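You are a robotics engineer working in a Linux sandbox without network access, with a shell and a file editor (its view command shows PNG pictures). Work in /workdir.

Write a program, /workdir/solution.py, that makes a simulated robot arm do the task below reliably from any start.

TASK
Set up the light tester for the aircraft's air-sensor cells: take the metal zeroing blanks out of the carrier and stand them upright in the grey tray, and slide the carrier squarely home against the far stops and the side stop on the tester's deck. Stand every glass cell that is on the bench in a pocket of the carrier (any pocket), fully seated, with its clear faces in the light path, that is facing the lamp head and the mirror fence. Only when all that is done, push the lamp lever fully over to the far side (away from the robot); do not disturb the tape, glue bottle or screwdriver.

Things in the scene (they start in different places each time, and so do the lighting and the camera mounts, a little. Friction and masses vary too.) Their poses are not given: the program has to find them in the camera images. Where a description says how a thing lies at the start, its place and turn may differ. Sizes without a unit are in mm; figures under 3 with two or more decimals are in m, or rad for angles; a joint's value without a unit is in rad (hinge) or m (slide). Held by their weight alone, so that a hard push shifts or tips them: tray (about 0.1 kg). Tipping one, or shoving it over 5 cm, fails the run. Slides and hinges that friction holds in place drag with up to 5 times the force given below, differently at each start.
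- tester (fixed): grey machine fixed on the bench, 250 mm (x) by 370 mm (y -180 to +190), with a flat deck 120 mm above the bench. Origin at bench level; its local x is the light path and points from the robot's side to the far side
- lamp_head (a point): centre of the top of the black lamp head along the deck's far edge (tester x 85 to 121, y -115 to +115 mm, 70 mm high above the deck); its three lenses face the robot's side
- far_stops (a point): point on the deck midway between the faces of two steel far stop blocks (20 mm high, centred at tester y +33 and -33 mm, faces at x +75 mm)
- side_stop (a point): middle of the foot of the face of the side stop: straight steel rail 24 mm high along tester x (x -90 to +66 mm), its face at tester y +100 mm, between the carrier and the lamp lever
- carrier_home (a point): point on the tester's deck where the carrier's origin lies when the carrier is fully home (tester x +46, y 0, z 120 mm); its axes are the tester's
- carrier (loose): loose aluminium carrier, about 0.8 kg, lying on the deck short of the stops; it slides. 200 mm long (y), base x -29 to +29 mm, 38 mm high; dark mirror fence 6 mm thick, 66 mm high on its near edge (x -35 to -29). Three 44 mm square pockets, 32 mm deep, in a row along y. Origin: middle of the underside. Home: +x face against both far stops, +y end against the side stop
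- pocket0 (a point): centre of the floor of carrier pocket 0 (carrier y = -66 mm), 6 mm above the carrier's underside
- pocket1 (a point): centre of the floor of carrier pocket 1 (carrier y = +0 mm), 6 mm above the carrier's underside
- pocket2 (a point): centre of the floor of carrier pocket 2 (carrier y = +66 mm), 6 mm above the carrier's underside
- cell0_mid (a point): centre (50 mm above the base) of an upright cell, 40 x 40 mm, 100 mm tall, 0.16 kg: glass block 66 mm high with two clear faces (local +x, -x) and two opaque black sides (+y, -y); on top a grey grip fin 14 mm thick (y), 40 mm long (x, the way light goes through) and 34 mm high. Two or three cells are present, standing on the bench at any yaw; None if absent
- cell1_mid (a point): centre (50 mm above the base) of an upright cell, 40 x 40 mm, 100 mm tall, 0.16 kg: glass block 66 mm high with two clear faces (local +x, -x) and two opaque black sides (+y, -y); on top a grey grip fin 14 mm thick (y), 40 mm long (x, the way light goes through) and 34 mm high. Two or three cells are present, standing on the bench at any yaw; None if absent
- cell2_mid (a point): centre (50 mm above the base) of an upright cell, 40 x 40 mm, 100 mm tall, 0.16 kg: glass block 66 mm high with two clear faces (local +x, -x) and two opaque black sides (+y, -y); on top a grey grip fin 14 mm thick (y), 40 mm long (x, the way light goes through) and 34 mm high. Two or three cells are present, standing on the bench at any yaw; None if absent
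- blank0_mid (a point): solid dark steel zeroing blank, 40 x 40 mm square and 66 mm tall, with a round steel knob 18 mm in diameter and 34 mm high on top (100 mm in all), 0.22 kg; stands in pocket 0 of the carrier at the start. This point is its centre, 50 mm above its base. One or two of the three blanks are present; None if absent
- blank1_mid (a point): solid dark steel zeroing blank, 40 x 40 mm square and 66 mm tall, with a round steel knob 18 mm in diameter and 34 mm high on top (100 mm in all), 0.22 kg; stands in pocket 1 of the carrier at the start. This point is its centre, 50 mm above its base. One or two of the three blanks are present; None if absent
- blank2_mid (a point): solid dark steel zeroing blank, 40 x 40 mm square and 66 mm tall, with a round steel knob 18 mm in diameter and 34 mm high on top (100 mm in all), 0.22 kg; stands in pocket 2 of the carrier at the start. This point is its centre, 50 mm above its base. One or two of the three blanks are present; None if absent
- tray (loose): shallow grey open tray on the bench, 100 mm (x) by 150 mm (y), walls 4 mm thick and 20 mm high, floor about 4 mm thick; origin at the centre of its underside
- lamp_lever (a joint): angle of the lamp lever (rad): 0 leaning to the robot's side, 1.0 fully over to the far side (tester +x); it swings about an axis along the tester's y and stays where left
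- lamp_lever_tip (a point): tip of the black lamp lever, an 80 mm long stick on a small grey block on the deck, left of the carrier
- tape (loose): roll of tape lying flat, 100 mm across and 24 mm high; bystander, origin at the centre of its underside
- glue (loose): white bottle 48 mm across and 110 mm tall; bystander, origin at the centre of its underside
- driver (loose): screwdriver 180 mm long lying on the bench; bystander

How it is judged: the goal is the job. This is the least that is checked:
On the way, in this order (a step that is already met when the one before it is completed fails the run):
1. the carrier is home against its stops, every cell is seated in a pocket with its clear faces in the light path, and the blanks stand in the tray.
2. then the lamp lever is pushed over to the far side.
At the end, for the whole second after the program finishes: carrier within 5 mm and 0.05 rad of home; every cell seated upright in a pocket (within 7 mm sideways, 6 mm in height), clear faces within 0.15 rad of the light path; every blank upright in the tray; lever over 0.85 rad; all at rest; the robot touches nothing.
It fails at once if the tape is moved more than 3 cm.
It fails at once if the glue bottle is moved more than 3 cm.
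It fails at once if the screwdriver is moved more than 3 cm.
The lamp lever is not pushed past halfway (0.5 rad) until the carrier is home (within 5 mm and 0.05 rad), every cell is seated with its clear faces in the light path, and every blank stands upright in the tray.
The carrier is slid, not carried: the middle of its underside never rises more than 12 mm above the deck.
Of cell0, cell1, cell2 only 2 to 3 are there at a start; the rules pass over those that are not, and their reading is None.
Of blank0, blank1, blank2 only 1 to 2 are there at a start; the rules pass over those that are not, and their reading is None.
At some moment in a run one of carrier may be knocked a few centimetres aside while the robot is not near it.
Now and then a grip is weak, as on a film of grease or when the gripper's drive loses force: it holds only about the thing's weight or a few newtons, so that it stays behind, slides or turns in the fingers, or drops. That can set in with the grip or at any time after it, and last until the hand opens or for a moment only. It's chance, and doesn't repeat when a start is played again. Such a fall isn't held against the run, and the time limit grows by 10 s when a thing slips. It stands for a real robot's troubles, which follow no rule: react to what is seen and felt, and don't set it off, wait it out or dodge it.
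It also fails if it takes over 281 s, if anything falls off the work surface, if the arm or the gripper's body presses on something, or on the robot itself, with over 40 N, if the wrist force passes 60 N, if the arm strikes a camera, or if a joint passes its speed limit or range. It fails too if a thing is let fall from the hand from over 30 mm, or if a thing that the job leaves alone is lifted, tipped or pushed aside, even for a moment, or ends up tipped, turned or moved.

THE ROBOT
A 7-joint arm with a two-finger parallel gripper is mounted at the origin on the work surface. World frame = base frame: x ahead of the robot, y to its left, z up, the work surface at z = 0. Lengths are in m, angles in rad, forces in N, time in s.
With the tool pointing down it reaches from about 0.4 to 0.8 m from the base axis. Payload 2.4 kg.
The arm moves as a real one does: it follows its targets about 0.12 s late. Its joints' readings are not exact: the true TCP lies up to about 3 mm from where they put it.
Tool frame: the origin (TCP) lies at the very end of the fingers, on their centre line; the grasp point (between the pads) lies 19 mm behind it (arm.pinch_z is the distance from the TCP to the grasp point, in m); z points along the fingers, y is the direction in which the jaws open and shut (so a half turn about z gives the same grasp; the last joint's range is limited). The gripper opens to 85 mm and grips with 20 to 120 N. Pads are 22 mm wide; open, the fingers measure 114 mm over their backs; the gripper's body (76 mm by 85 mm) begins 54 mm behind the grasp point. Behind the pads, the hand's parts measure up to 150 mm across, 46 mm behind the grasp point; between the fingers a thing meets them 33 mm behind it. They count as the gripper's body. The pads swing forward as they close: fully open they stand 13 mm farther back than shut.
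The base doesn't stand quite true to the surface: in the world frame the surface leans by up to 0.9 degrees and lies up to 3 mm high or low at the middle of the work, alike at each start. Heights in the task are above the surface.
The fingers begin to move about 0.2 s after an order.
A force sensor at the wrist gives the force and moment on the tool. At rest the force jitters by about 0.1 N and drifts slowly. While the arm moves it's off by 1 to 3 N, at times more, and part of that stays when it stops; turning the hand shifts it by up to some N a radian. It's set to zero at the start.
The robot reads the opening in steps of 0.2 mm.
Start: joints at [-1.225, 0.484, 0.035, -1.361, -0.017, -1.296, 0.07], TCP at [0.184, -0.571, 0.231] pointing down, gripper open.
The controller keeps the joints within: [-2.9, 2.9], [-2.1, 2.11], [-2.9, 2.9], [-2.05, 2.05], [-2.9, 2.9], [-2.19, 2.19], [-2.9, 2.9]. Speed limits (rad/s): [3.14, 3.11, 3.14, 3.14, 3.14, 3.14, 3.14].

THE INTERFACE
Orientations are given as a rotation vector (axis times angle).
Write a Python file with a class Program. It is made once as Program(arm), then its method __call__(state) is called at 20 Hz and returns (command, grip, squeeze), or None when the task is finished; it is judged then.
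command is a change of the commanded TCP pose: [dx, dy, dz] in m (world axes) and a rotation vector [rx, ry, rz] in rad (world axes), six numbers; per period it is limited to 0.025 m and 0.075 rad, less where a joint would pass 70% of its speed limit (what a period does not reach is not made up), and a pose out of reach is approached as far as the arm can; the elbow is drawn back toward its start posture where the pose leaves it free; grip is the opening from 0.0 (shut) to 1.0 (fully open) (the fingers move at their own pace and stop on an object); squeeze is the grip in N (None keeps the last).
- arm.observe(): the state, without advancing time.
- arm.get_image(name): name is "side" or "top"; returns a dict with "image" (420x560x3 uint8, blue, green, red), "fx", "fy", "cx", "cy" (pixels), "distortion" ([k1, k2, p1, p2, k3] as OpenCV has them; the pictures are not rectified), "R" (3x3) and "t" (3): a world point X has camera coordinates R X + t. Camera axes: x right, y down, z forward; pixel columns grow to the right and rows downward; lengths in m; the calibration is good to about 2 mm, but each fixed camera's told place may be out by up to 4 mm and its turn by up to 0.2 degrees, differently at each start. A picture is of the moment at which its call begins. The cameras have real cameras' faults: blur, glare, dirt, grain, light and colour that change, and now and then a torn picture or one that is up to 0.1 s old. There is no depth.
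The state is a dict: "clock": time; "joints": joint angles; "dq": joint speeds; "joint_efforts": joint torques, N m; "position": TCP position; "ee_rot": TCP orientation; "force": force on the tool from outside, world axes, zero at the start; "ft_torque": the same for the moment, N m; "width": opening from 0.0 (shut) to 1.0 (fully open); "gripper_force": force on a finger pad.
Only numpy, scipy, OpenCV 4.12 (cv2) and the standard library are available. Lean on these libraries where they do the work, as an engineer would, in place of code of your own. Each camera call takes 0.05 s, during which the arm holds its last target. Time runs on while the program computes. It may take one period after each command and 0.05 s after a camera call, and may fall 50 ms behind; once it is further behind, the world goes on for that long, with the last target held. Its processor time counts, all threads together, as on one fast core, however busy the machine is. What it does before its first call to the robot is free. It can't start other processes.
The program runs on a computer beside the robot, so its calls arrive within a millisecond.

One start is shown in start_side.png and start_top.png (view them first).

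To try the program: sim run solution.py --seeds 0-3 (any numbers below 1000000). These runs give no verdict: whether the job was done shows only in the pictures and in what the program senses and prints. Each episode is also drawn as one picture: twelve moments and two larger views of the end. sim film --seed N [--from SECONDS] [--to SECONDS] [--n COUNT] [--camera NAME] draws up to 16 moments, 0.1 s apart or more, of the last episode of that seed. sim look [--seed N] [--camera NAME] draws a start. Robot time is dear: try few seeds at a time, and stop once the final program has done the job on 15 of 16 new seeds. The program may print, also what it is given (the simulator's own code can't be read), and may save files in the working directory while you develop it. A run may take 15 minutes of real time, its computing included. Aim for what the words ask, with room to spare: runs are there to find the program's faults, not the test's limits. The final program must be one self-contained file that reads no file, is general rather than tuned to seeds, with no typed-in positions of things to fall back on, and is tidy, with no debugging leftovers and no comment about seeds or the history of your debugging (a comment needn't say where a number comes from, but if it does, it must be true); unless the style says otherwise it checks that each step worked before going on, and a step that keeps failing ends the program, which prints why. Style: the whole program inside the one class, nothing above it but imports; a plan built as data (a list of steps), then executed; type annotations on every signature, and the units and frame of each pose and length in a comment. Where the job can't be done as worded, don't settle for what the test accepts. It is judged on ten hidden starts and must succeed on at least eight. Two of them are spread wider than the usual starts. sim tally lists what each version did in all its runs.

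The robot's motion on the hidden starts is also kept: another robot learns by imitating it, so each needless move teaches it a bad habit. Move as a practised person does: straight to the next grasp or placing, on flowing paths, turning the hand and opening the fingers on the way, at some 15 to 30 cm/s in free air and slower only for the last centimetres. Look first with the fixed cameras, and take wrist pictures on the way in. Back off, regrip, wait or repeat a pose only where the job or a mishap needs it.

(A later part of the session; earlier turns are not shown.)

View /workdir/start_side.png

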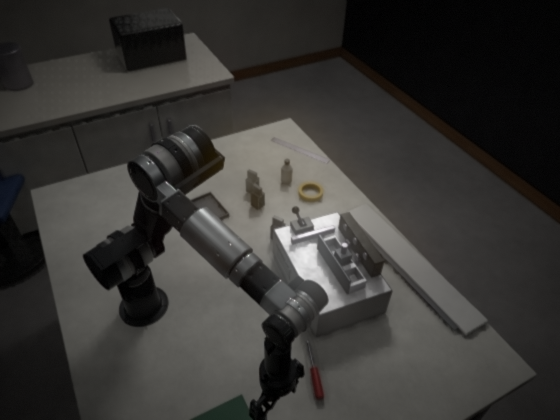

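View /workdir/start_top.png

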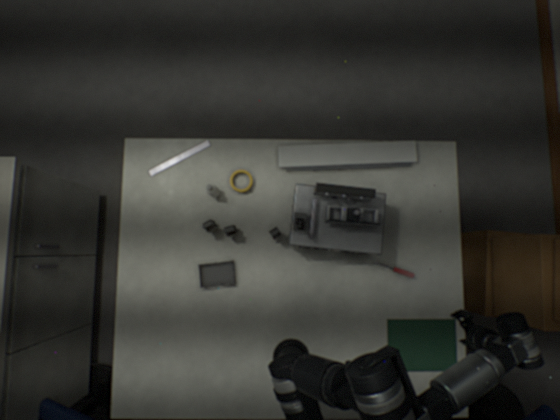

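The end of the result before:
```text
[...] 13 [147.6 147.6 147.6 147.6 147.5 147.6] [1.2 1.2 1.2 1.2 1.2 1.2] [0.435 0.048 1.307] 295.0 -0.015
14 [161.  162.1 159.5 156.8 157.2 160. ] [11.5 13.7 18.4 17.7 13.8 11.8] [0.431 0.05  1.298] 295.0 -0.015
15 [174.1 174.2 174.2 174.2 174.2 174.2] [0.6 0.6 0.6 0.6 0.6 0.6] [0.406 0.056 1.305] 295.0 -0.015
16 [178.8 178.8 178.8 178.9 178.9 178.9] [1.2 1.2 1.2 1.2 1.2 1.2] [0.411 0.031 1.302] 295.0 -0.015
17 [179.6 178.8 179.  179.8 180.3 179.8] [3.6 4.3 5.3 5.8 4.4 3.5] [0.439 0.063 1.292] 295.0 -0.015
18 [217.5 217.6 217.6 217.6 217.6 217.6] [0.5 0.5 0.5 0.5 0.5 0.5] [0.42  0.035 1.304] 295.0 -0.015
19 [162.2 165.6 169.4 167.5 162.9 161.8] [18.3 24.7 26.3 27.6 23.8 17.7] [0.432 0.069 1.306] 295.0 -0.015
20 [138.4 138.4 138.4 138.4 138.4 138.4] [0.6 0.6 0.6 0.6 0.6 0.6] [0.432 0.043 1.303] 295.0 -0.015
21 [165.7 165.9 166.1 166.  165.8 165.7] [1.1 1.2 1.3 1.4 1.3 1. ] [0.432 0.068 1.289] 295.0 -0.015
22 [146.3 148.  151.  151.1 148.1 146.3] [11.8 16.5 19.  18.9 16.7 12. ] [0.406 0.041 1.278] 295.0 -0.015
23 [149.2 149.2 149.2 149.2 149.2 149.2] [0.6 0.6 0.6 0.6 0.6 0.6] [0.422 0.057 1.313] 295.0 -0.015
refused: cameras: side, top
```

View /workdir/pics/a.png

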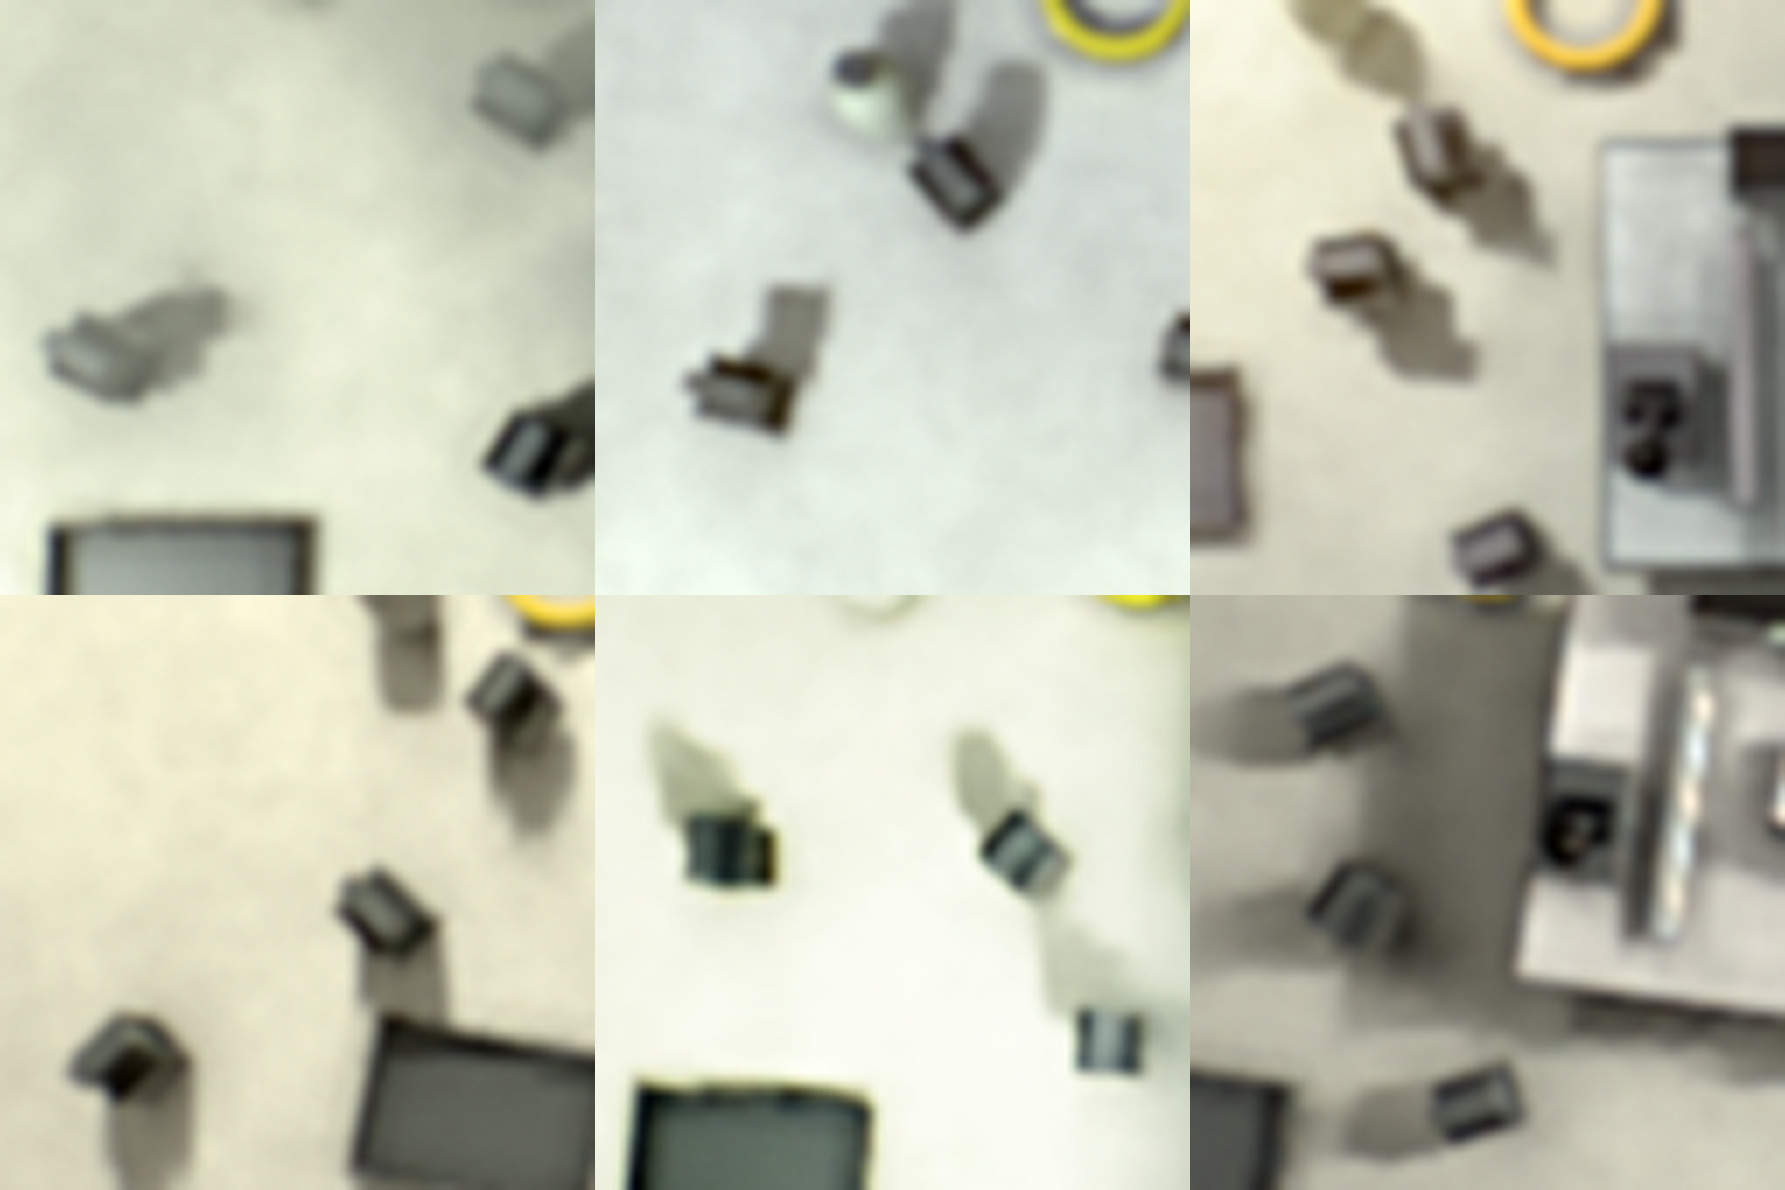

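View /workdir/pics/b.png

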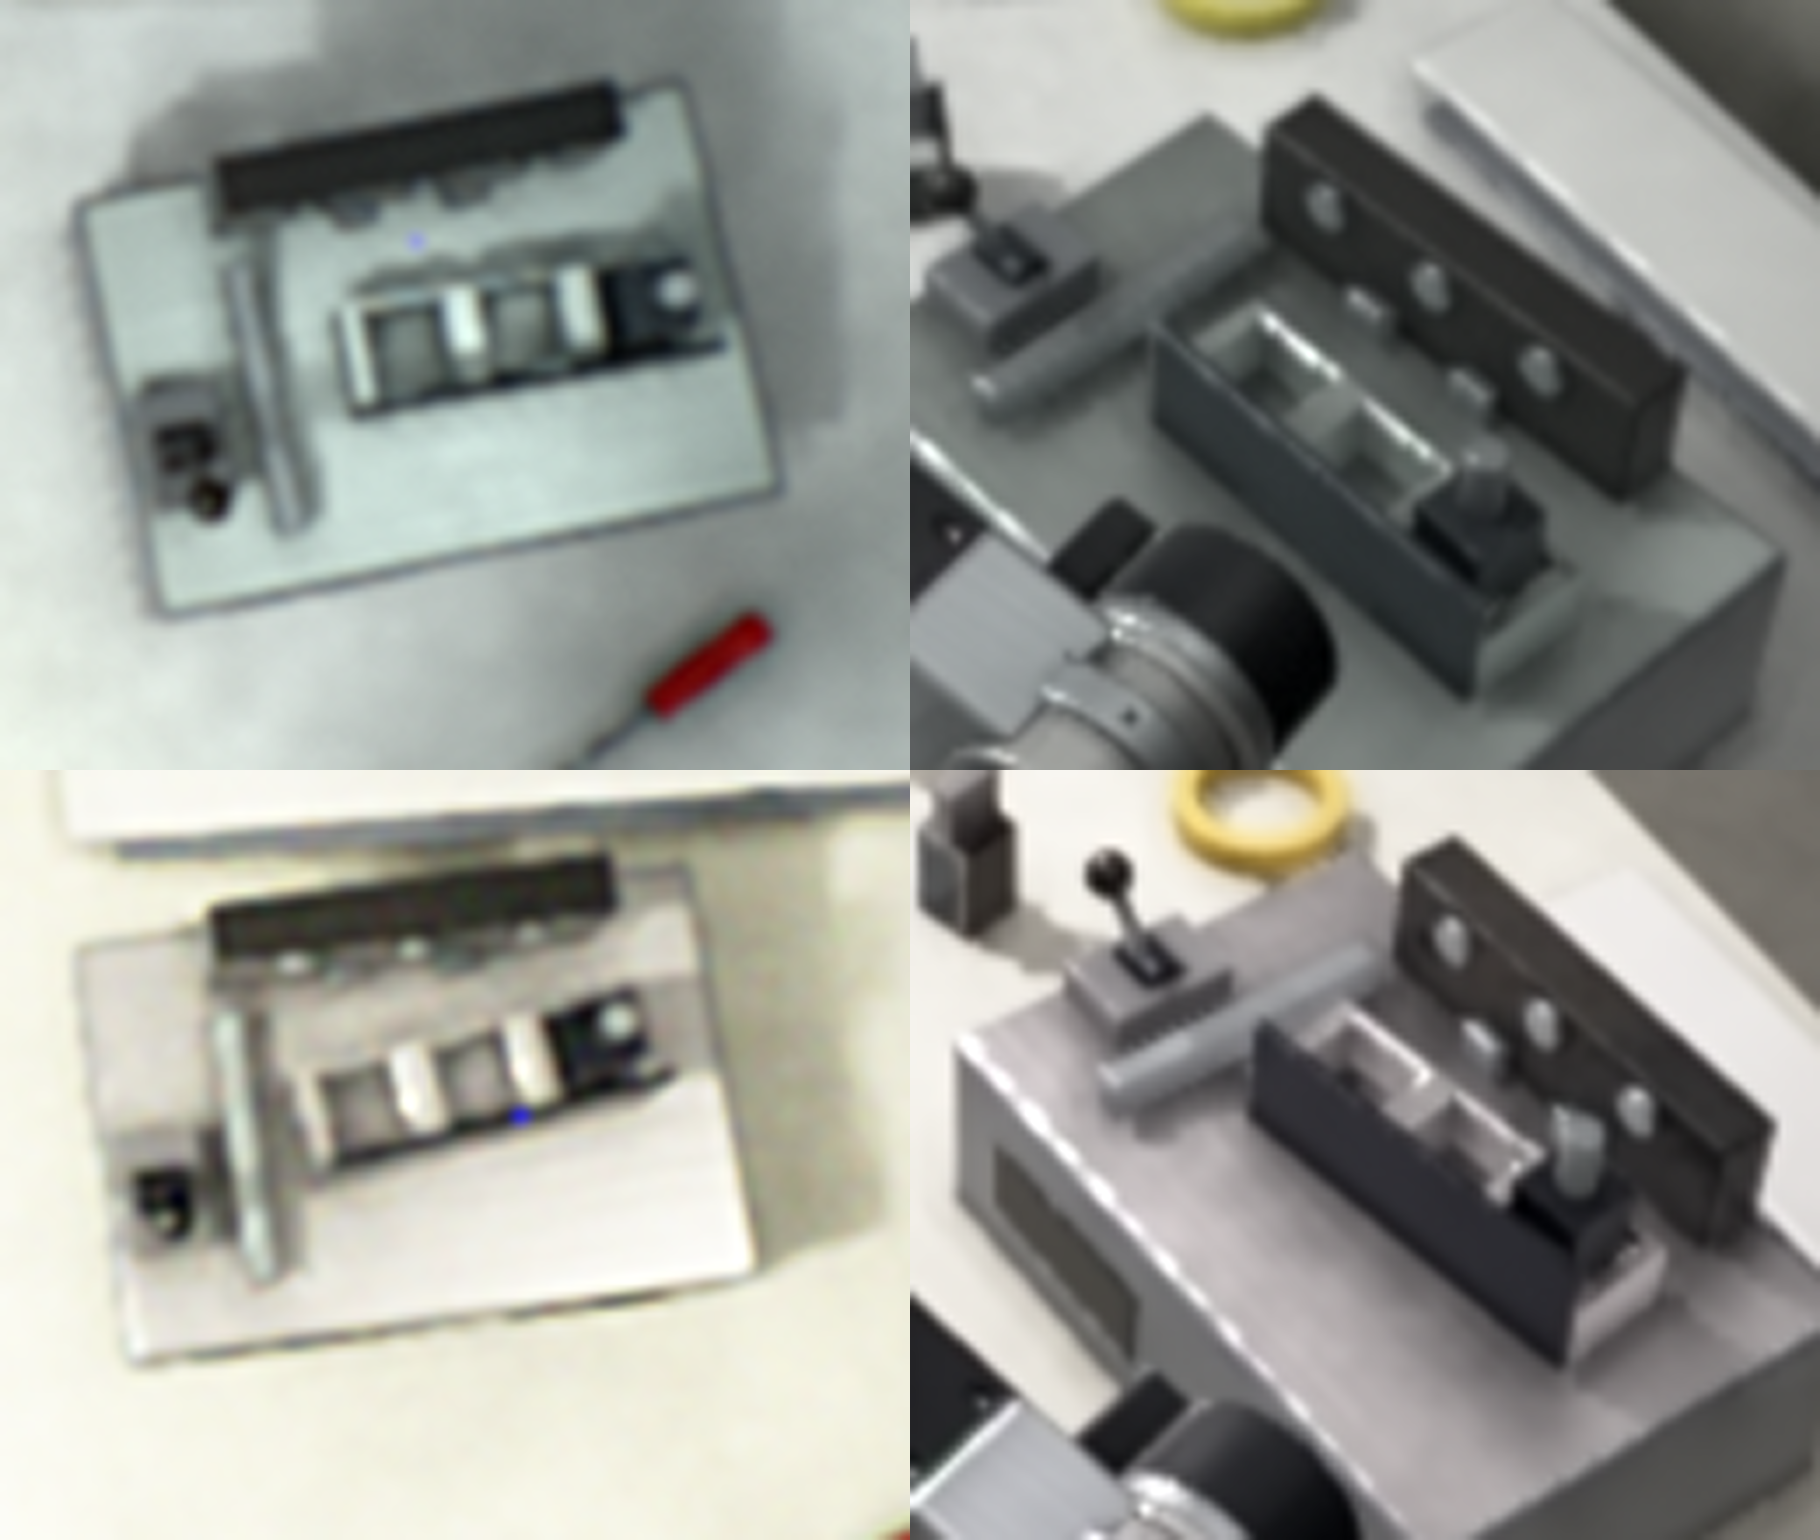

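```bash
cd /workdir; cat > vis.py <<'E'
import os; os.environ['OPENBLAS_NUM_THREADS']='1'
import numpy as np, cv2, pickle, time
from scipy.optimize import least_squares
cv2.setNumThreads(1)
QUADS=np.array([[1,5,7,3],[4,6,7,5],[0,1,3,2],[2,3,7,6],[0,4,5,1],[0,2,6,4]]) # top,+x,-x,+y,-y,bottom ; idx=4x+2y+z
BITS=np.array([[i>>2&1,i>>1&1,i&1] for i in range(8)])
def view(shots):
    s=shots[0]; K=np.array([[s['fx'],0,s['cx']],[0,s['fy'],s['cy']],[0,0,1]])
    im=np.mean([cv2.medianBlur(x['image'],1).astype('f4') for x in shots],0)
    g=im.mean(2)
    m=cv2.initUndistortRectifyMap(K,s['distortion'],None,K,g.shape[::-1],cv2.CV_32FC1)
    g=cv2.remap(g,*m,cv2.INTER_CUBIC)
    return dict(g=g,P=K@np.c_[s['R'],s['t']],eye=-s['R'].T@s['t'],bgr=cv2.remap(im,*m,cv2.INTER_CUBIC))
def proj(v,X):
    h=X@v['P'][:,:3].T+v['P'][:,3]; return h[...,:2]/h[...,2:]
def place(pose,pts):
    c,s=np.cos(pose[2]),np.sin(pose[2])
    return pts@np.array([[c,s,0],[-s,c,0],[0,0,1]])+[pose[0],pose[1],0]
def corners(boxes):
    b=np.array([x[:6] for x in boxes],float).reshape(-1,3,2)/1000
    return np.stack([b[:,k,BITS[:,k]] for k in range(3)],-1)
def cover(q,win):
    # q: (n,4,2) pixel quads -> coverage (n,h,w)
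    x0,y0,x1,y1=win
    e=np.roll(q,-1,1)-q
    area=(q[...,0]*e[...,1]-q[...,1]*e[...,0]).sum(1)
    n=np.stack([-e[...,1],e[...,0]],-1)*np.sign(area)[:,None,None]/(np.linalg.norm(e,axis=2,keepdims=True)+1e-9)
    c=0.5-(n*q).sum(2)
    a=(n[...,0,None]*np.arange(x0,x1)+c[...,None]).astype('f4'); b=(n[...,1,None]*np.arange(y0,y1)).astype('f4')
    d=np.clip(a[:,:,None,:]+b[:,:,:,None],0,1)
    return np.maximum(d[:,0]+d[:,2]-1,0)*np.maximum(d[:,1]+d[:,3]-1,0)
def facing(q):
    e=np.roll(q,-1,-2)-q
    return (q[...,0]*e[...,1]-q[...,1]*e[...,0]).sum(-1)<0
def render(v,boxes,pose,win,sun=None):
    X=place(pose,corners(boxes))
    q=proj(v,X)[:,QUADS]; front=facing(q)
    hol=np.array([b[7] for b in boxes])
    show=front^hol[:,None]; show[hol,0]=True
    cov=cover(q[show],win); owner,face=np.nonzero(show)
    free=np.ones(cov.shape[1:],'f4')
    for i in range(len(boxes)-1,-1,-1):
        k=np.nonzero(owner==i)[0]; c=cov[k[0]:k[-1]+1]
        if hol[i]:
            c[1:]*=c[0]; c[0]=0
        tot=np.minimum(c.sum(0),1); c*=free; free*=1-tot
    lab=owner*6+face
    if sun is not None:
        S=X.copy(); z0=X[...,2].min(); S[...,:2]+=(X[...,2:]-z0)*sun; S[...,2]=z0
        q=proj(v,S)[:,QUADS]; f=facing(q)
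        sh=np.minimum(cover(q[f],win).sum(0),1)*free
        cov=np.concatenate([cov,sh[None]]); lab=np.r_[lab,len(boxes)*6]
    return cov,lab
def ortho(v,z,x0,y0,nx,ny,res,img=None):
    H=v['P']@np.array([[res,0,x0],[0,res,y0],[0,0,z],[0,0,1]])
    return cv2.warpPerspective(v['g'] if img is None else img,H,(nx,ny),flags=cv2.WARP_INVERSE_MAP|cv2.INTER_CUBIC,borderMode=cv2.BORDER_REPLICATE)
def load(i,nm='top'): return view(pickle.load(open(f'data/s{i}.pkl','rb'))[nm])
E
cat > t1.py <<'E'
from vis import *
# fit lamp head only, then average the rectified decks to measure the lever block
from scipy.ndimage import gaussian_filter
LAMP=[(85,121,-115,115,120,190,.2,False)]
def grad(a): return np.concatenate([np.diff(a,axis=-1).reshape(*a.shape[:-2],-1),np.diff(a,axis=-2).reshape(*a.shape[:-2],-1)],-1)
P=[]
for i in range(24):
    v=load(i); o=ortho(v,.19,.3,-.5,150,250,.004); best=(-1,)
    for yaw in np.arange(-.6,.61,.05):
        T=np.zeros((80,56),'f4'); q=place((0,0,yaw),np.array([[-.018,-.115,0],[.018,-.115,0],[.018,.115,0],[-.018,.115,0]]))[:,:2]/.004+[28,40]
        T=cover(q[None],(0,0,56,80))[0]; T=gaussian_filter(T,4)-gaussian_filter(T,1)
        r=cv2.matchTemplate(np.log(o+5),T,cv2.TM_CCORR); _,m,_,l=cv2.minMaxLoc(r)
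        if m>best[0]: best=(m,.3+(l[0]+28)*.004-.103*np.cos(yaw),-.5+(l[1]+40)*.004-.103*np.sin(yaw),yaw)
    p=np.array(best[1:]); u=proj(v,place(p,corners(LAMP))).reshape(-1,2); win=(*(u.min(0)-6).astype(int),*(u.max(0)+7).astype(int))
    y=grad(v['g'][win[1]:win[3],win[0]:win[2]])
    def res(p):
        c,l=render(v,LAMP,p[:3],win); A=grad(gaussian_filter(c,(0,p[3],p[3]))).T
        return A@np.linalg.lstsq(A,y,rcond=None)[0]-y
    r=least_squares(res,np.r_[p,1],x_scale=[.004,.004,.03,.3],diff_step=None,jac=lambda p:np.array([(res(p+d)-res(p-d))/2/d.sum() for d in np.diag([.0005,.0005,.005,.05])]).T,max_nfev=15)
    print(i,round(best[0],1),r.x.round(4)); P.append(r.x[:3])
np.save('data/tester.npy',P)
out=[]
for nm,z in (('top',.12),('top',.145),('top',.2)):
    acc=0
    for i in range(24):
        v=load(i,nm); p=P[i]; c,s=np.cos(p[2]),np.sin(p[2])
        H=v['P']@np.array([[c,-s,p[0]],[s,c,p[1]],[0,0,z],[0,0,1]])@np.array([[.0005,0,-.15],[0,-.0005,.22],[0,0,1]])
        o=cv2.warpPerspective(v['g'],H,(600,860),flags=cv2.WARP_INVERSE_MAP|cv2.INTER_CUBIC); acc=acc+o/np.median(o)
    a=cv2.cvtColor(np.clip(acc/24*190,0,255).astype('u1'),cv2.COLOR_GRAY2BGR)
    a[40::100,::4]=(0,0,255);a[::4,::100]=(0,0,255); out.append(a)
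cv2.imwrite('pics/a.png',np.hstack(out))
out=[]
for i in range(24):
    if i not in (1,2,7,8,5,11): continue
    v=load(i,'side'); p=P[i]; c,s=np.cos(p[2]),np.sin(p[2])
    H=v['P']@np.array([[c,0,p[0]-s*.152],[s,0,p[1]+c*.152],[0,1,0],[0,0,1]])@np.array([[.0004,0,-.14],[0,-.0004,.28],[0,0,1]])
    o=cv2.warpPerspective(v['g'],H,(550,500),flags=cv2.WARP_INVERSE_MAP|cv2.INTER_CUBIC)
    a=cv2.cvtColor(np.clip(o/o.max()*255,0,255).astype('u1'),cv2.COLOR_GRAY2BGR);a[::50,::4]=(0,0,255);a[::4,::50]=(0,0,255);out.append(a)
cv2.imwrite('pics/b.png',np.vstack([np.hstack(out[:3]),np.hstack(out[3:])]))
E
python3 t1.py
```

View /workdir/pics/a.png

View /workdir/pics/b.png

```text
0 92.2 [ 0.5001 -0.0912 -0.1961  0.9331]
1 97.7 [ 0.5433 -0.2059  0.1803  0.9867]
2 123.4 [ 0.5754 -0.22   -0.1659  0.916 ]
3 91.4 [ 0.5962 -0.1242 -0.1691  0.8929]
4 94.3 [ 0.5111 -0.0427  0.0381  0.842 ]
5 97.8 [ 0.5371 -0.1299 -0.0927  0.9883]
6 101.5 [ 0.5222 -0.1116 -0.1098  0.8942]
7 77.4 [ 0.6179 -0.1457  0.1116  0.8184]
8 103.9 [ 0.555  -0.2341 -0.0541  0.8837]
9 94.4 [ 0.4925 -0.1243  0.1137  0.948 ]
10 108.0 [ 0.5424  0.0106 -0.1329  0.904 ]
11 96.1 [ 0.5131 -0.0746 -0.1443  0.9758]
12 34.3 [ 0.5328 -0.087  -0.186   0.806 ]
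13 101.5 [ 0.5002 -0.0518 -0.095   0.899 ]
14 62.6 [ 0.5671 -0.1437  0.1482  0.8101]
15 70.1 [ 0.5366 -0.1569 -0.1633  1.1177]
16 94.5 [ 0.5148 -0.2081 -0.0572  0.9835]
17 110.5 [ 0.5482 -0.2693 -0.0516  0.9245]
18 66.8 [ 0.5597 -0.1053 -0.1675  0.8337]
19 91.8 [ 0.5443 -0.2187  0.0079  0.917 ]
20 107.4 [ 0.5281 -0.0227 -0.1725  0.9875]
21 102.2 [ 0.4961 -0.2125 -0.1672  0.8338]
22 100.3 [ 0.5963 -0.1552  0.0588  0.8643]
23 75.8 [ 0.5188 -0.0653 -0.1606  0.9068]
```

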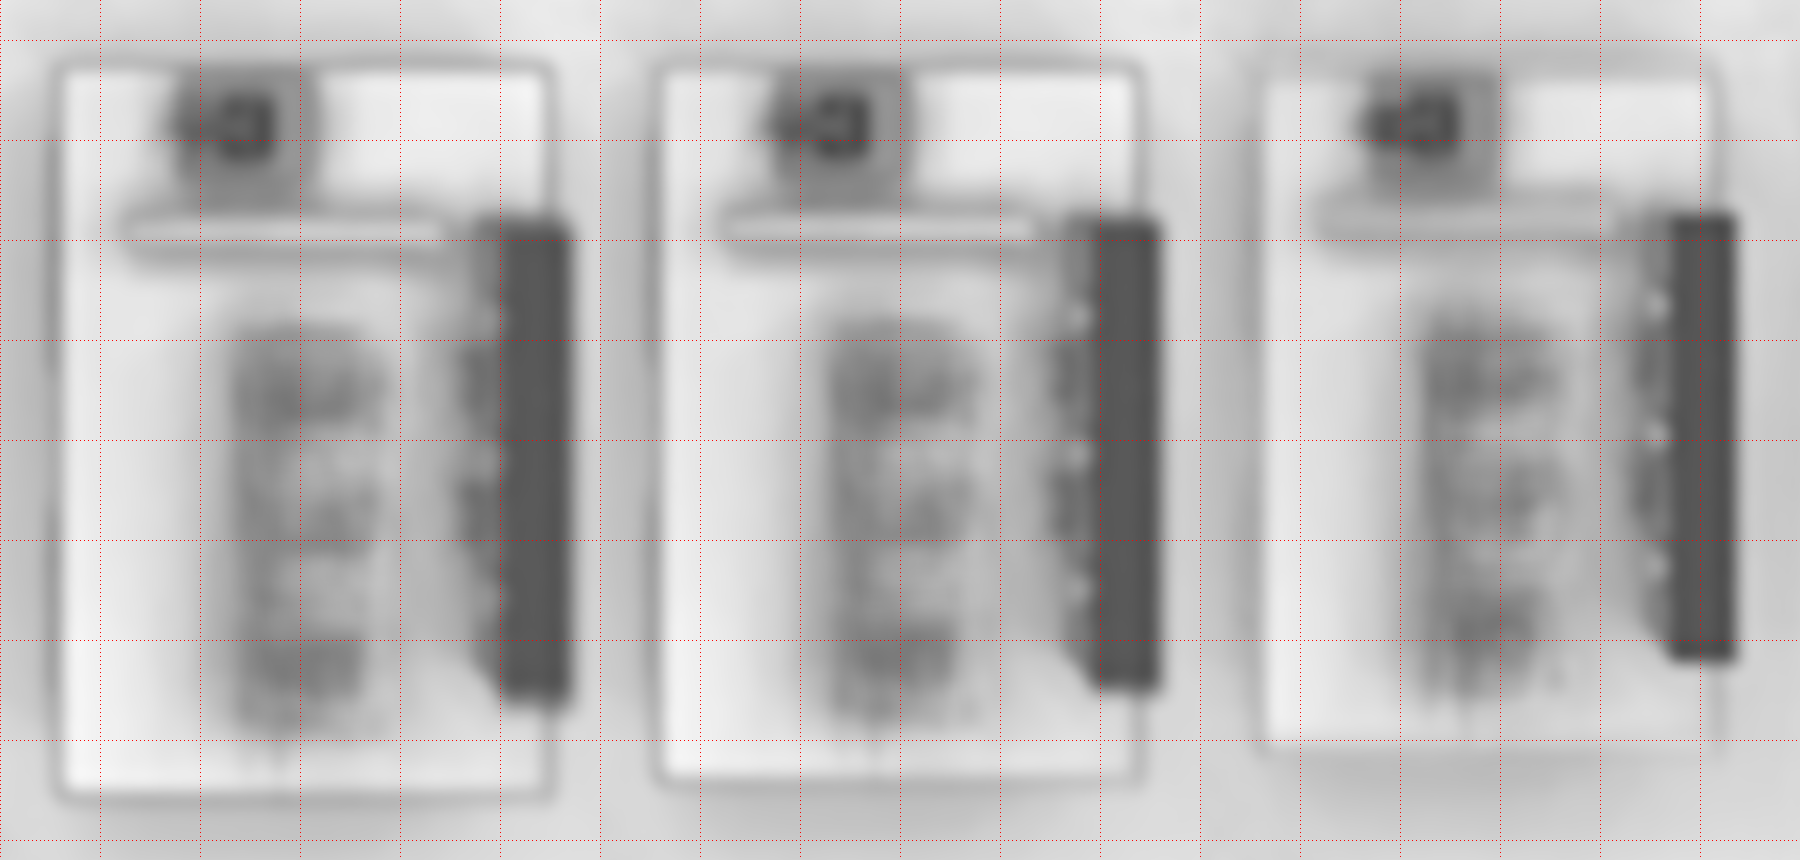

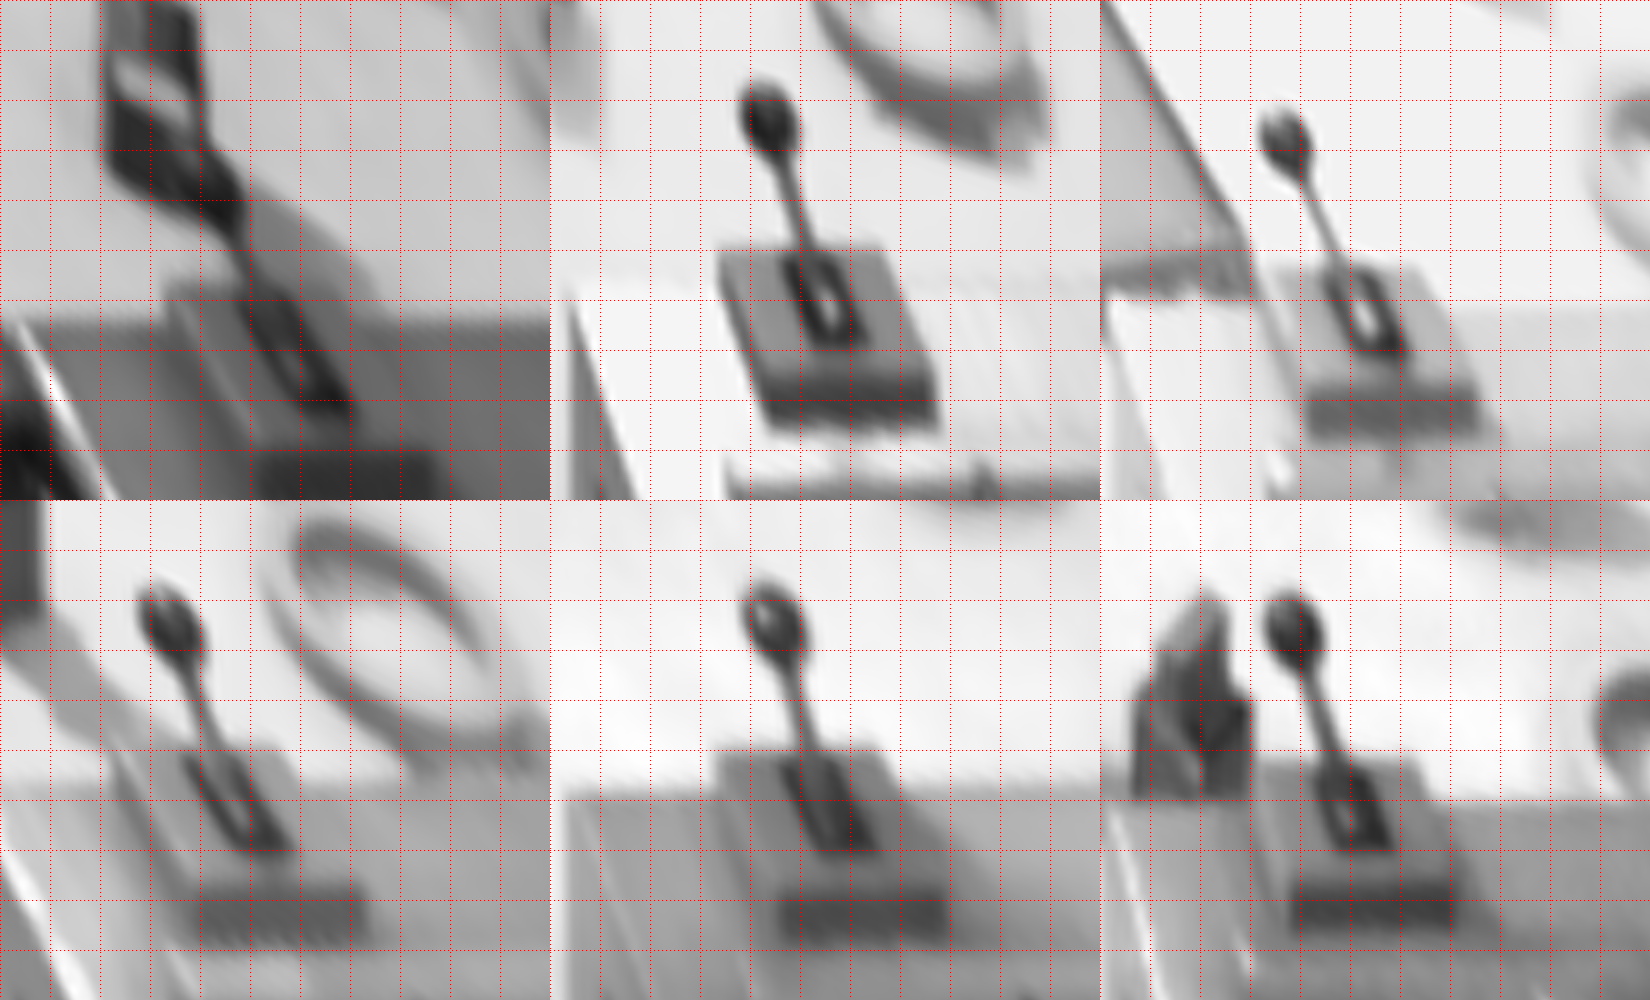

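```bash
cd /workdir; cat > vis2.py <<'E'
from vis import *
# box: x0,x1,y0,y1,z0,z1, (top shade, side shade) rel. to ground, hollow
TESTER=[(-125,125,-180,190,0,118,(-.35,-.5),False),(-121,121,-176,186,119,120,(-.1,-.3),False),
 (75,85,-45,-21,120,140,(-.5,-.6),False),(75,85,21,45,120,140,(-.5,-.6),False),
 (-90,66,100,112,120,144,(-.1,-.4),False),(-64,4,122,188,120,142,(-.4,-.5),False),(-44,-16,138,172,142,156,(-.75,-.75),False),
 (85,121,-115,115,120,190,(-.75,-.7),False)]
CARRIER=[(-29,29,-100,100,120,158,(0.05,-.3),False)]+[(-22,22,y-22,y+22,126,158,(-.25,-.45),True) for y in(-66,0,66)]+[(-35,-29,-100,100,120,186,(-.6,-.65),False)]
def BLANK(y): return [(-20,20,y-20,y+20,158,192,(-.65,-.75),False),(-8,8,y-8,y+8,192,226,(0,-.5),False)]
def carrier(bl): return CARRIER[:4]+sum([BLANK(y) for y in bl],[])+CARRIER[4:]
TRAY=[(-50,50,-75,75,0,20,(-.6,-.6),False),(-46,46,-71,71,4,20,(-.45,-.65),True)]
CELL=[(-20,20,-20,20,0,66,(-.7,-.7),False),(-20,20,-7,7,66,100,(-.45,-.7),False)]
GLUE=[(-21,21,-21,21,0,80,(-.05,-.1),False),(-10,10,-10,10,80,110,(-.4,-.4),False)]
def grad(a): return np.concatenate([np.diff(a,axis=-1).reshape(*a.shape[:-2],-1),np.diff(a,axis=-2).reshape(*a.shape[:-2],-1)],-1)
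def window(v,boxes,p,pad):
    u=proj(v,place(p,corners(boxes))).reshape(-1,2)
    return (*np.maximum(u.min(0)-pad,0).astype(int),*np.minimum(u.max(0)+pad+1,v['g'].shape[::-1]).astype(int))
def prior(boxes):
    return np.array([[b[6][1]]*5+[b[6][0]] if b[7] else [b[6][0]]+[b[6][1]]*5 for b in boxes]+[[-.3]*6]).ravel()
def blur(c,s):
    h,w=c.shape[1:]
    def M(n):
        m=np.exp(-.5*((np.arange(n)[:,None]-np.arange(n))/s)**2); return (m/m.sum(1,keepdims=True)).astype('f4')
    return M(h)@c@M(w).T
def fit(v,boxes,p,pad=5,lam=1.,it=8,sig=.9,win=None):
    p=np.array(p,float); win=win or window(v,boxes,p,pad); pr=prior(boxes)
    y=grad(v['g'][win[1]:win[3],win[0]:win[2]]); info={}
    def res(p):
        c,l=render(v,boxes,p[:3],win,p[3:] if len(p)>3 else None); A=grad(blur(c,sig))
        m=pr[l]; G=(A@A.T).astype(float); b=A@y
        R=lam*(np.eye(len(m))-np.outer(m,m)/(m@m))
        s=np.linalg.solve(G+R+1e-6*np.eye(len(m)),b); k=s@m/(m@m)
        dev=np.zeros(len(pr)); dev[l]=np.sqrt(lam)*(s-k*m)
        info.update(s=dict(zip(l,s)),k=k,c=c,sv=s)
        return np.r_[s.astype('f4')@A-y,dev]
    size=np.abs(corners(boxes)[...,:2]).max()
    st=np.array([.001,.001,.001/size,.02,.02])[:len(p)]
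    r=res(p); mu=1e-3
    for i in range(it):
        J=np.array([res(p+d)-r for d in np.diag(st*.3)]).T/.3; H=J.T@J; g=J.T@r
        for _ in range(4):
            d=-np.linalg.solve(H+mu*np.diag(np.diag(H)+1),g)*1.3; r2=res(p+d*st)
            if r2@r2<r@r: p=p+d*st; r=r2; mu/=3; break
            mu=mu*10+.1
        else: break
        if abs(d).max()<.15: break
    r=res(p)
    return dict(p=p,gain=float(y@y-r@r),frac=float(1-r@r/(y@y)),win=win,**info)
def template(v,boxes,p,win,sun=None):
    c,l=render(v,boxes,p,win,sun); return cv2.GaussianBlur(np.tensordot(prior(boxes)[l].astype('f4'),c,1),(0,0),1.)
def band(a): return a-cv2.GaussianBlur(a,(0,0),3)
def scan(v,boxes,at,yaws,reach,z,n=1):
    """translate a template rendered at `at`; returns best poses"""
    L=band(np.log(v['g']+10)); out=[]
    Hi=np.linalg.inv(v['P']@np.array([[1,0,0],[0,1,0],[0,0,z],[0,0,1]]))
    for yaw in yaws:
        p=(*at,yaw); w=window(v,boxes,p,4); T=band(template(v,boxes,p,w)); T/=np.linalg.norm(T)
        x0,y0=max(w[0]-reach[0],0),max(w[1]-reach[1],0)
        r=cv2.matchTemplate(L[y0:w[3]+reach[1],x0:w[2]+reach[0]],T,cv2.TM_CCOEFF_NORMED); _,m,_,l=cv2.minMaxLoc(r)
        u=proj(v,np.array([*at,z]))+[l[0]+x0-w[0],l[1]+y0-w[1]]; h=Hi@[*u,1]
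        out.append((m,(h[0]/h[2],h[1]/h[2],yaw)))
    return sorted(out,reverse=True)
def draw(img,v,boxes,p,off,sc,col):
    q=proj(v,place(p,corners(boxes)))[:,QUADS[0]]
    cv2.polylines(img,list(((q-off+.5)*sc*16-8).astype('i4')),True,col,1,cv2.LINE_AA,4)
def rel(a,b):
    c,s=np.cos(a[2]),np.sin(a[2]);d=b[:2]-a[:2];return np.array([c*d[0]+s*d[1],-s*d[0]+c*d[1],b[2]-a[2]])
E
cat > t2.py <<'E'
from vis2 import *
import itertools
R=[];S={}
for i in range(24):
    v=load(i); t0=time.time()
    sc=scan(v,TESTER,(.55,-.1),np.arange(-.6,.61,.06),(110,60),.16)
    T=fit(v,TESTER,sc[0][1],lam=3,it=12); t1=time.time(); tp=T['p']
    at=place(tp,np.array([0,-.03,0]))[:2]; res=[]
    for bl in ((-66,),(0,),(66,),(-66,0),(-66,66),(0,66)):
        s=scan(v,carrier(bl),at,tp[2]+np.arange(-.4,.41,.08),(18,14),.17); res.append((s[0][0],bl,s[0][1]))
    res.sort(reverse=True)
    C=fit(v,carrier(res[0][1]),res[0][2],lam=3); t2=time.time()
    s=scan(v,TRAY,(.45,.35),np.arange(-1.57,1.57,.13),(90,60),.01); Y=fit(v,TRAY,s[0][1],lam=3)
    print(i,'T',round(sc[0][0],2),tp.round(3),round(T['frac'],2),'C',res[0][1],round(res[0][0],2),round(res[1][0],2),rel(tp,C['p']).round(3),round(C['frac'],2),'Y',round(s[0][0],2),Y['p'].round(3),round(Y['frac'],2),round(t1-t0,2),round(t2-t1,2),round(time.time()-t2,2))
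    R.append((tp,C['p'],res[0][1],Y['p']))
    for nm,F in (('T',T),('C',C),('Y',Y)):
        for l,s in F['s'].items():
            if nm!='C' or l<24: S.setdefault((nm,l//6,l%6),[]).append(s/F['k'])
pickle.dump(R,open('data/big.pkl','wb'))
for k in sorted(S): print(k[0],int(k[1]),int(k[2]),len(S[k]),np.mean(S[k]).round(2),np.std(S[k]).round(2))
out=[]
for i in (0,3,4,7,12,14,15,16,23):
    v=load(i);tp,cp,bl,yp=R[i];u=(proj(v,np.array([*tp[:2],.12]))-[60,45]).astype(int)
    a=v['g'][u[1]:u[1]+90,u[0]:u[0]+120];a=cv2.resize(cv2.normalize(a,None,0,255,cv2.NORM_MINMAX).astype('u1'),None,fx=5,fy=5,interpolation=cv2.INTER_CUBIC);a=cv2.cvtColor(a,8)
    draw(a,v,TESTER,tp,u,5,(0,0,255));draw(a,v,carrier(bl),cp,u,5,(0,255,0));out.append(a)
cv2.imwrite('pics/a.png',np.vstack([np.hstack(out[k:k+3]) for k in(0,3,6)]))
E
python3 t2.py
```

View /workdir/pics/a.png

```text
0 T 0.37 [ 0.501 -0.092 -0.196] 0.32 C (0, 66) 0.74 0.69 [ 0.013 -0.026  0.071] 0.56 Y 0.73 [0.326 0.394 0.001] 0.79 0.1 0.08 0.02
1 T 0.46 [ 0.545 -0.206  0.176] 0.32 C (-66,) 0.68 0.6 [-0.    -0.042 -0.018] 0.48 Y 0.8 [ 0.32   0.391 -0.132] 0.76 0.09 0.09 0.03
2 T 0.56 [ 0.576 -0.216 -0.174] 0.45 C (-66,) 0.59 0.55 [ 0.008 -0.035 -0.123] 0.53 Y 0.83 [0.364 0.37  0.006] 0.72 0.2 0.09 0.03
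3 T 0.47 [ 0.596 -0.124 -0.171] 0.31 C (66,) 0.65 0.56 [ 0.009 -0.045 -0.1  ] 0.45 Y 0.8 [0.505 0.242 0.003] 0.69 0.09 0.09 0.03
4 T 0.44 [ 0.511 -0.042  0.034] 0.35 C (-66,) 0.68 0.68 [-0.006 -0.041 -0.093] 0.48 Y 0.74 [0.44  0.453 0.077] 0.63 0.09 0.08 0.03
5 T 0.46 [ 0.538 -0.132 -0.09 ] 0.4 C (-66, 0) 0.6 0.59 [-0.009 -0.042 -0.131] 0.5 Y 0.89 [0.5   0.246 0.088] 0.82 0.08 0.1 0.03
6 T 0.51 [ 0.523 -0.113 -0.109] 0.4 C (-66, 66) 0.69 0.56 [-0.001 -0.027  0.102] 0.61 Y 0.78 [ 0.407  0.233 -0.161] 0.6 0.08 0.08 0.02
7 T 0.44 [ 0.619 -0.146  0.109] 0.32 C (-66,) 0.71 0.64 [ 0.011 -0.025  0.123] 0.57 Y 0.81 [ 0.441  0.33  -0.108] 0.73 0.09 0.08 0.02
8 T 0.43 [ 0.555 -0.234 -0.046] 0.36 C (-66, 0) 0.62 0.56 [ 0.02  -0.037 -0.054] 0.49 Y 0.77 [ 0.373  0.441 -0.045] 0.67 0.08 0.09 0.03
9 T 0.32 [ 0.492 -0.124  0.104] 0.27 C (0, 66) 0.61 0.55 [ 0.015 -0.044 -0.029] 0.49 Y 0.83 [ 0.419  0.221 -0.009] 0.77 0.07 0.09 0.02
10 T 0.47 [ 0.543  0.007 -0.126] 0.33 C (-66,) 0.6 0.57 [ 0.    -0.047 -0.114] 0.44 Y 0.89 [ 0.347  0.442 -0.144] 0.76 0.09 0.08 0.03
11 T 0.41 [ 0.514 -0.077 -0.14 ] 0.31 C (-66, 66) 0.67 0.63 [ 0.005 -0.048  0.109] 0.55 Y 0.81 [ 0.321  0.361 -0.06 ] 0.74 0.08 0.09 0.02
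12 T 0.51 [ 0.533 -0.087 -0.189] 0.44 C (66,) 0.61 0.54 [-0.005 -0.027 -0.115] 0.5 Y 0.81 [ 0.335  0.421 -0.076] 0.82 0.09 0.08 0.02
13 T 0.43 [ 0.501 -0.051 -0.098] 0.34 C (0,) 0.67 0.63 [-0.007 -0.027 -0.145] 0.47 Y 0.74 [ 0.402  0.436 -0.05 ] 0.78 0.13 0.08 0.02
14 T 0.43 [ 0.322 -0.131  0.143] 0.19 C (-66,) 0.24 0.23 [ 0.018 -0.062 -0.133] 0.13 Y 0.82 [0.548 0.456 0.083] 0.72 0.14 0.1 0.02
15 T 0.41 [ 0.317 -0.003 -0.187] 0.14 C (-66, 0) 0.22 0.2 [-0.034 -0.073  0.073] 0.05 Y 0.86 [ 0.349  0.319 -0.063] 0.83 0.16 0.11 0.02
16 T 0.41 [ 0.515 -0.207 -0.067] 0.31 C (0, 66) 0.58 0.56 [ 0.009 -0.055  0.115] 0.56 Y 0.88 [0.421 0.357 0.113] 0.81 0.07 0.08 0.03
17 T 0.44 [ 0.549 -0.268 -0.056] 0.35 C (-66,) 0.68 0.61 [-0.002 -0.043  0.038] 0.52 Y 0.87 [0.432 0.361 0.012] 0.81 0.09 0.08 0.02
18 T 0.34 [ 0.559 -0.105 -0.163] 0.16 C (-66, 0) 0.56 0.5 [ 0.021 -0.038  0.017] 0.41 Y 0.75 [0.479 0.314 0.126] 0.62 0.1 0.09 0.02
19 T 0.4 [ 0.544 -0.217  0.009] 0.3 C (66,) 0.5 0.41 [ 0.002 -0.053  0.157] 0.31 Y 0.88 [0.372 0.337 0.071] 0.81 0.11 0.09 0.03
20 T 0.48 [ 0.529 -0.025 -0.169] 0.43 C (-66,) 0.72 0.69 [-0.002 -0.032  0.008] 0.55 Y 0.89 [ 0.341  0.398 -0.014] 0.86 0.09 0.08 0.02
21 T 0.51 [ 0.496 -0.213 -0.165] 0.41 C (66,) 0.6 0.52 [ 0.01  -0.026 -0.128] 0.41 Y 0.8 [ 0.458  0.409 -0.092] 0.69 0.1 0.1 0.03
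22 T 0.5 [ 0.597 -0.155  0.059] 0.38 C (-66, 66) 0.6 0.49 [ 0.004 -0.025  0.104] 0.47 Y 0.75 [ 0.43   0.353 -0.027] 0.73 0.1 0.1 0.03
23 T 0.4 [ 0.52  -0.066 -0.158] 0.36 C (0,) 0.7 0.64 [ 0.008 -0.03  -0.088] 0.5 Y 0.74 [ 0.553  0.328 -0.112] 0.5 0.1 0.08 0.02
C 0 0 24 -0.15 1.37
C 0 1 2 -0.46 0.07
C 0 2 22 -0.31 0.03
C 0 3 22 -0.34 0.37
C 1 0 24 -0.45 0.0
C 1 1 22 -0.45 0.1
C 1 2 2 -0.33 0.09
C 1 4 24 -0.5 0.1
C 1 5 24 -0.53 0.87
C 2 0 24 -0.45 0.0
C 2 1 22 -0.41 0.09
C 2 2 2 -0.5 0.01
C 2 4 24 -0.61 0.52
C 2 5 24 -0.54 0.89
C 3 0 24 -0.45 0.0
C 3 1 22 -0.41 0.17
C 3 2 2 -0.42 0.17
C 3 3 2 -0.44 0.01
C 3 4 24 -0.65 0.69
C 3 5 24 -0.68 1.63
T 0 0 24 -0.85 0.39
T 0 1 1 -0.12 0.0
T 0 2 11 -0.56 0.15
T 0 3 10 -0.25 0.18
T 1 0 24 0.25 0.55
T 1 1 1 -0.3 0.0
T 1 2 11 -0.3 0.01
T 1 3 10 -0.3 0.01
T 2 0 24 -0.41 0.18
T 2 1 1 -0.6 0.0
T 2 2 22 -0.5 0.08
T 2 3 24 -0.62 0.03
T 3 0 24 -0.41 0.17
T 3 1 1 -0.6 0.0
T 3 2 22 -0.51 0.07
T 3 3 23 -0.61 0.03
T 4 0 24 0.5 0.6
T 4 1 2 -0.42 0.02
T 4 2 19 -0.41 0.02
T 4 3 16 -0.45 0.31
T 4 4 5 -0.27 0.17
T 5 0 24 -0.35 0.21
T 5 1 2 -0.45 0.02
T 5 2 21 -0.47 0.09
T 5 3 10 -0.44 0.06
T 5 4 10 -0.55 0.09
T 6 0 24 -0.82 0.18
T 6 1 2 -0.73 0.02
T 6 2 21 -0.75 0.03
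T 6 3 11 -0.77 0.02
T 6 4 11 -0.72 0.05
T 7 0 24 -1.21 0.3
T 7 1 1 -0.84 0.0
T 7 2 23 -0.44 0.22
T 7 3 14 -0.56 0.1
Y 0 0 24 -0.58 0.09
Y 0 1 9 -0.6 0.04
Y 0 2 5 -0.63 0.05
Y 0 4 24 -0.52 0.11
Y 1 0 24 -0.65 0.0
Y 1 1 15 -0.66 0.05
Y 1 2 17 -0.67 0.05
Y 1 3 24 -0.71 0.09
Y 1 5 24 -0.45 0.1
Traceback (most recent call last):
  File "/workdir/t2.py", line 25, in <module>
    draw(a,v,TESTER,tp,u,5,(0,0,255));draw(a,v,carrier(bl),cp,u,5,(0,255,0));out.append(a)
    ~~~~^^^^^^^^^^^^^^^^^^^^^^^^^^^^^
  File "/workdir/vis2.py", line 64, in draw
    cv2.polylines(img,list(((q-off+.5)*sc*16-8).astype('i4')),True,col,1,cv2.LINE_AA,4)
    ~~~~~~~~~~~~~^^^^^^^^^^^^^^^^^^^^^^^^^^^^^^^^^^^^^^^^^^^^^^^^^^^^^^^^^^^^^^^^^^^^^^
cv2.error: OpenCV(4.12.0) /io/opencv/modules/imgproc/src/drawing.cpp:2458: error: (-215:Assertion failed) p.checkVector(2, CV_32S) >= 0 in function 'polylines'
```

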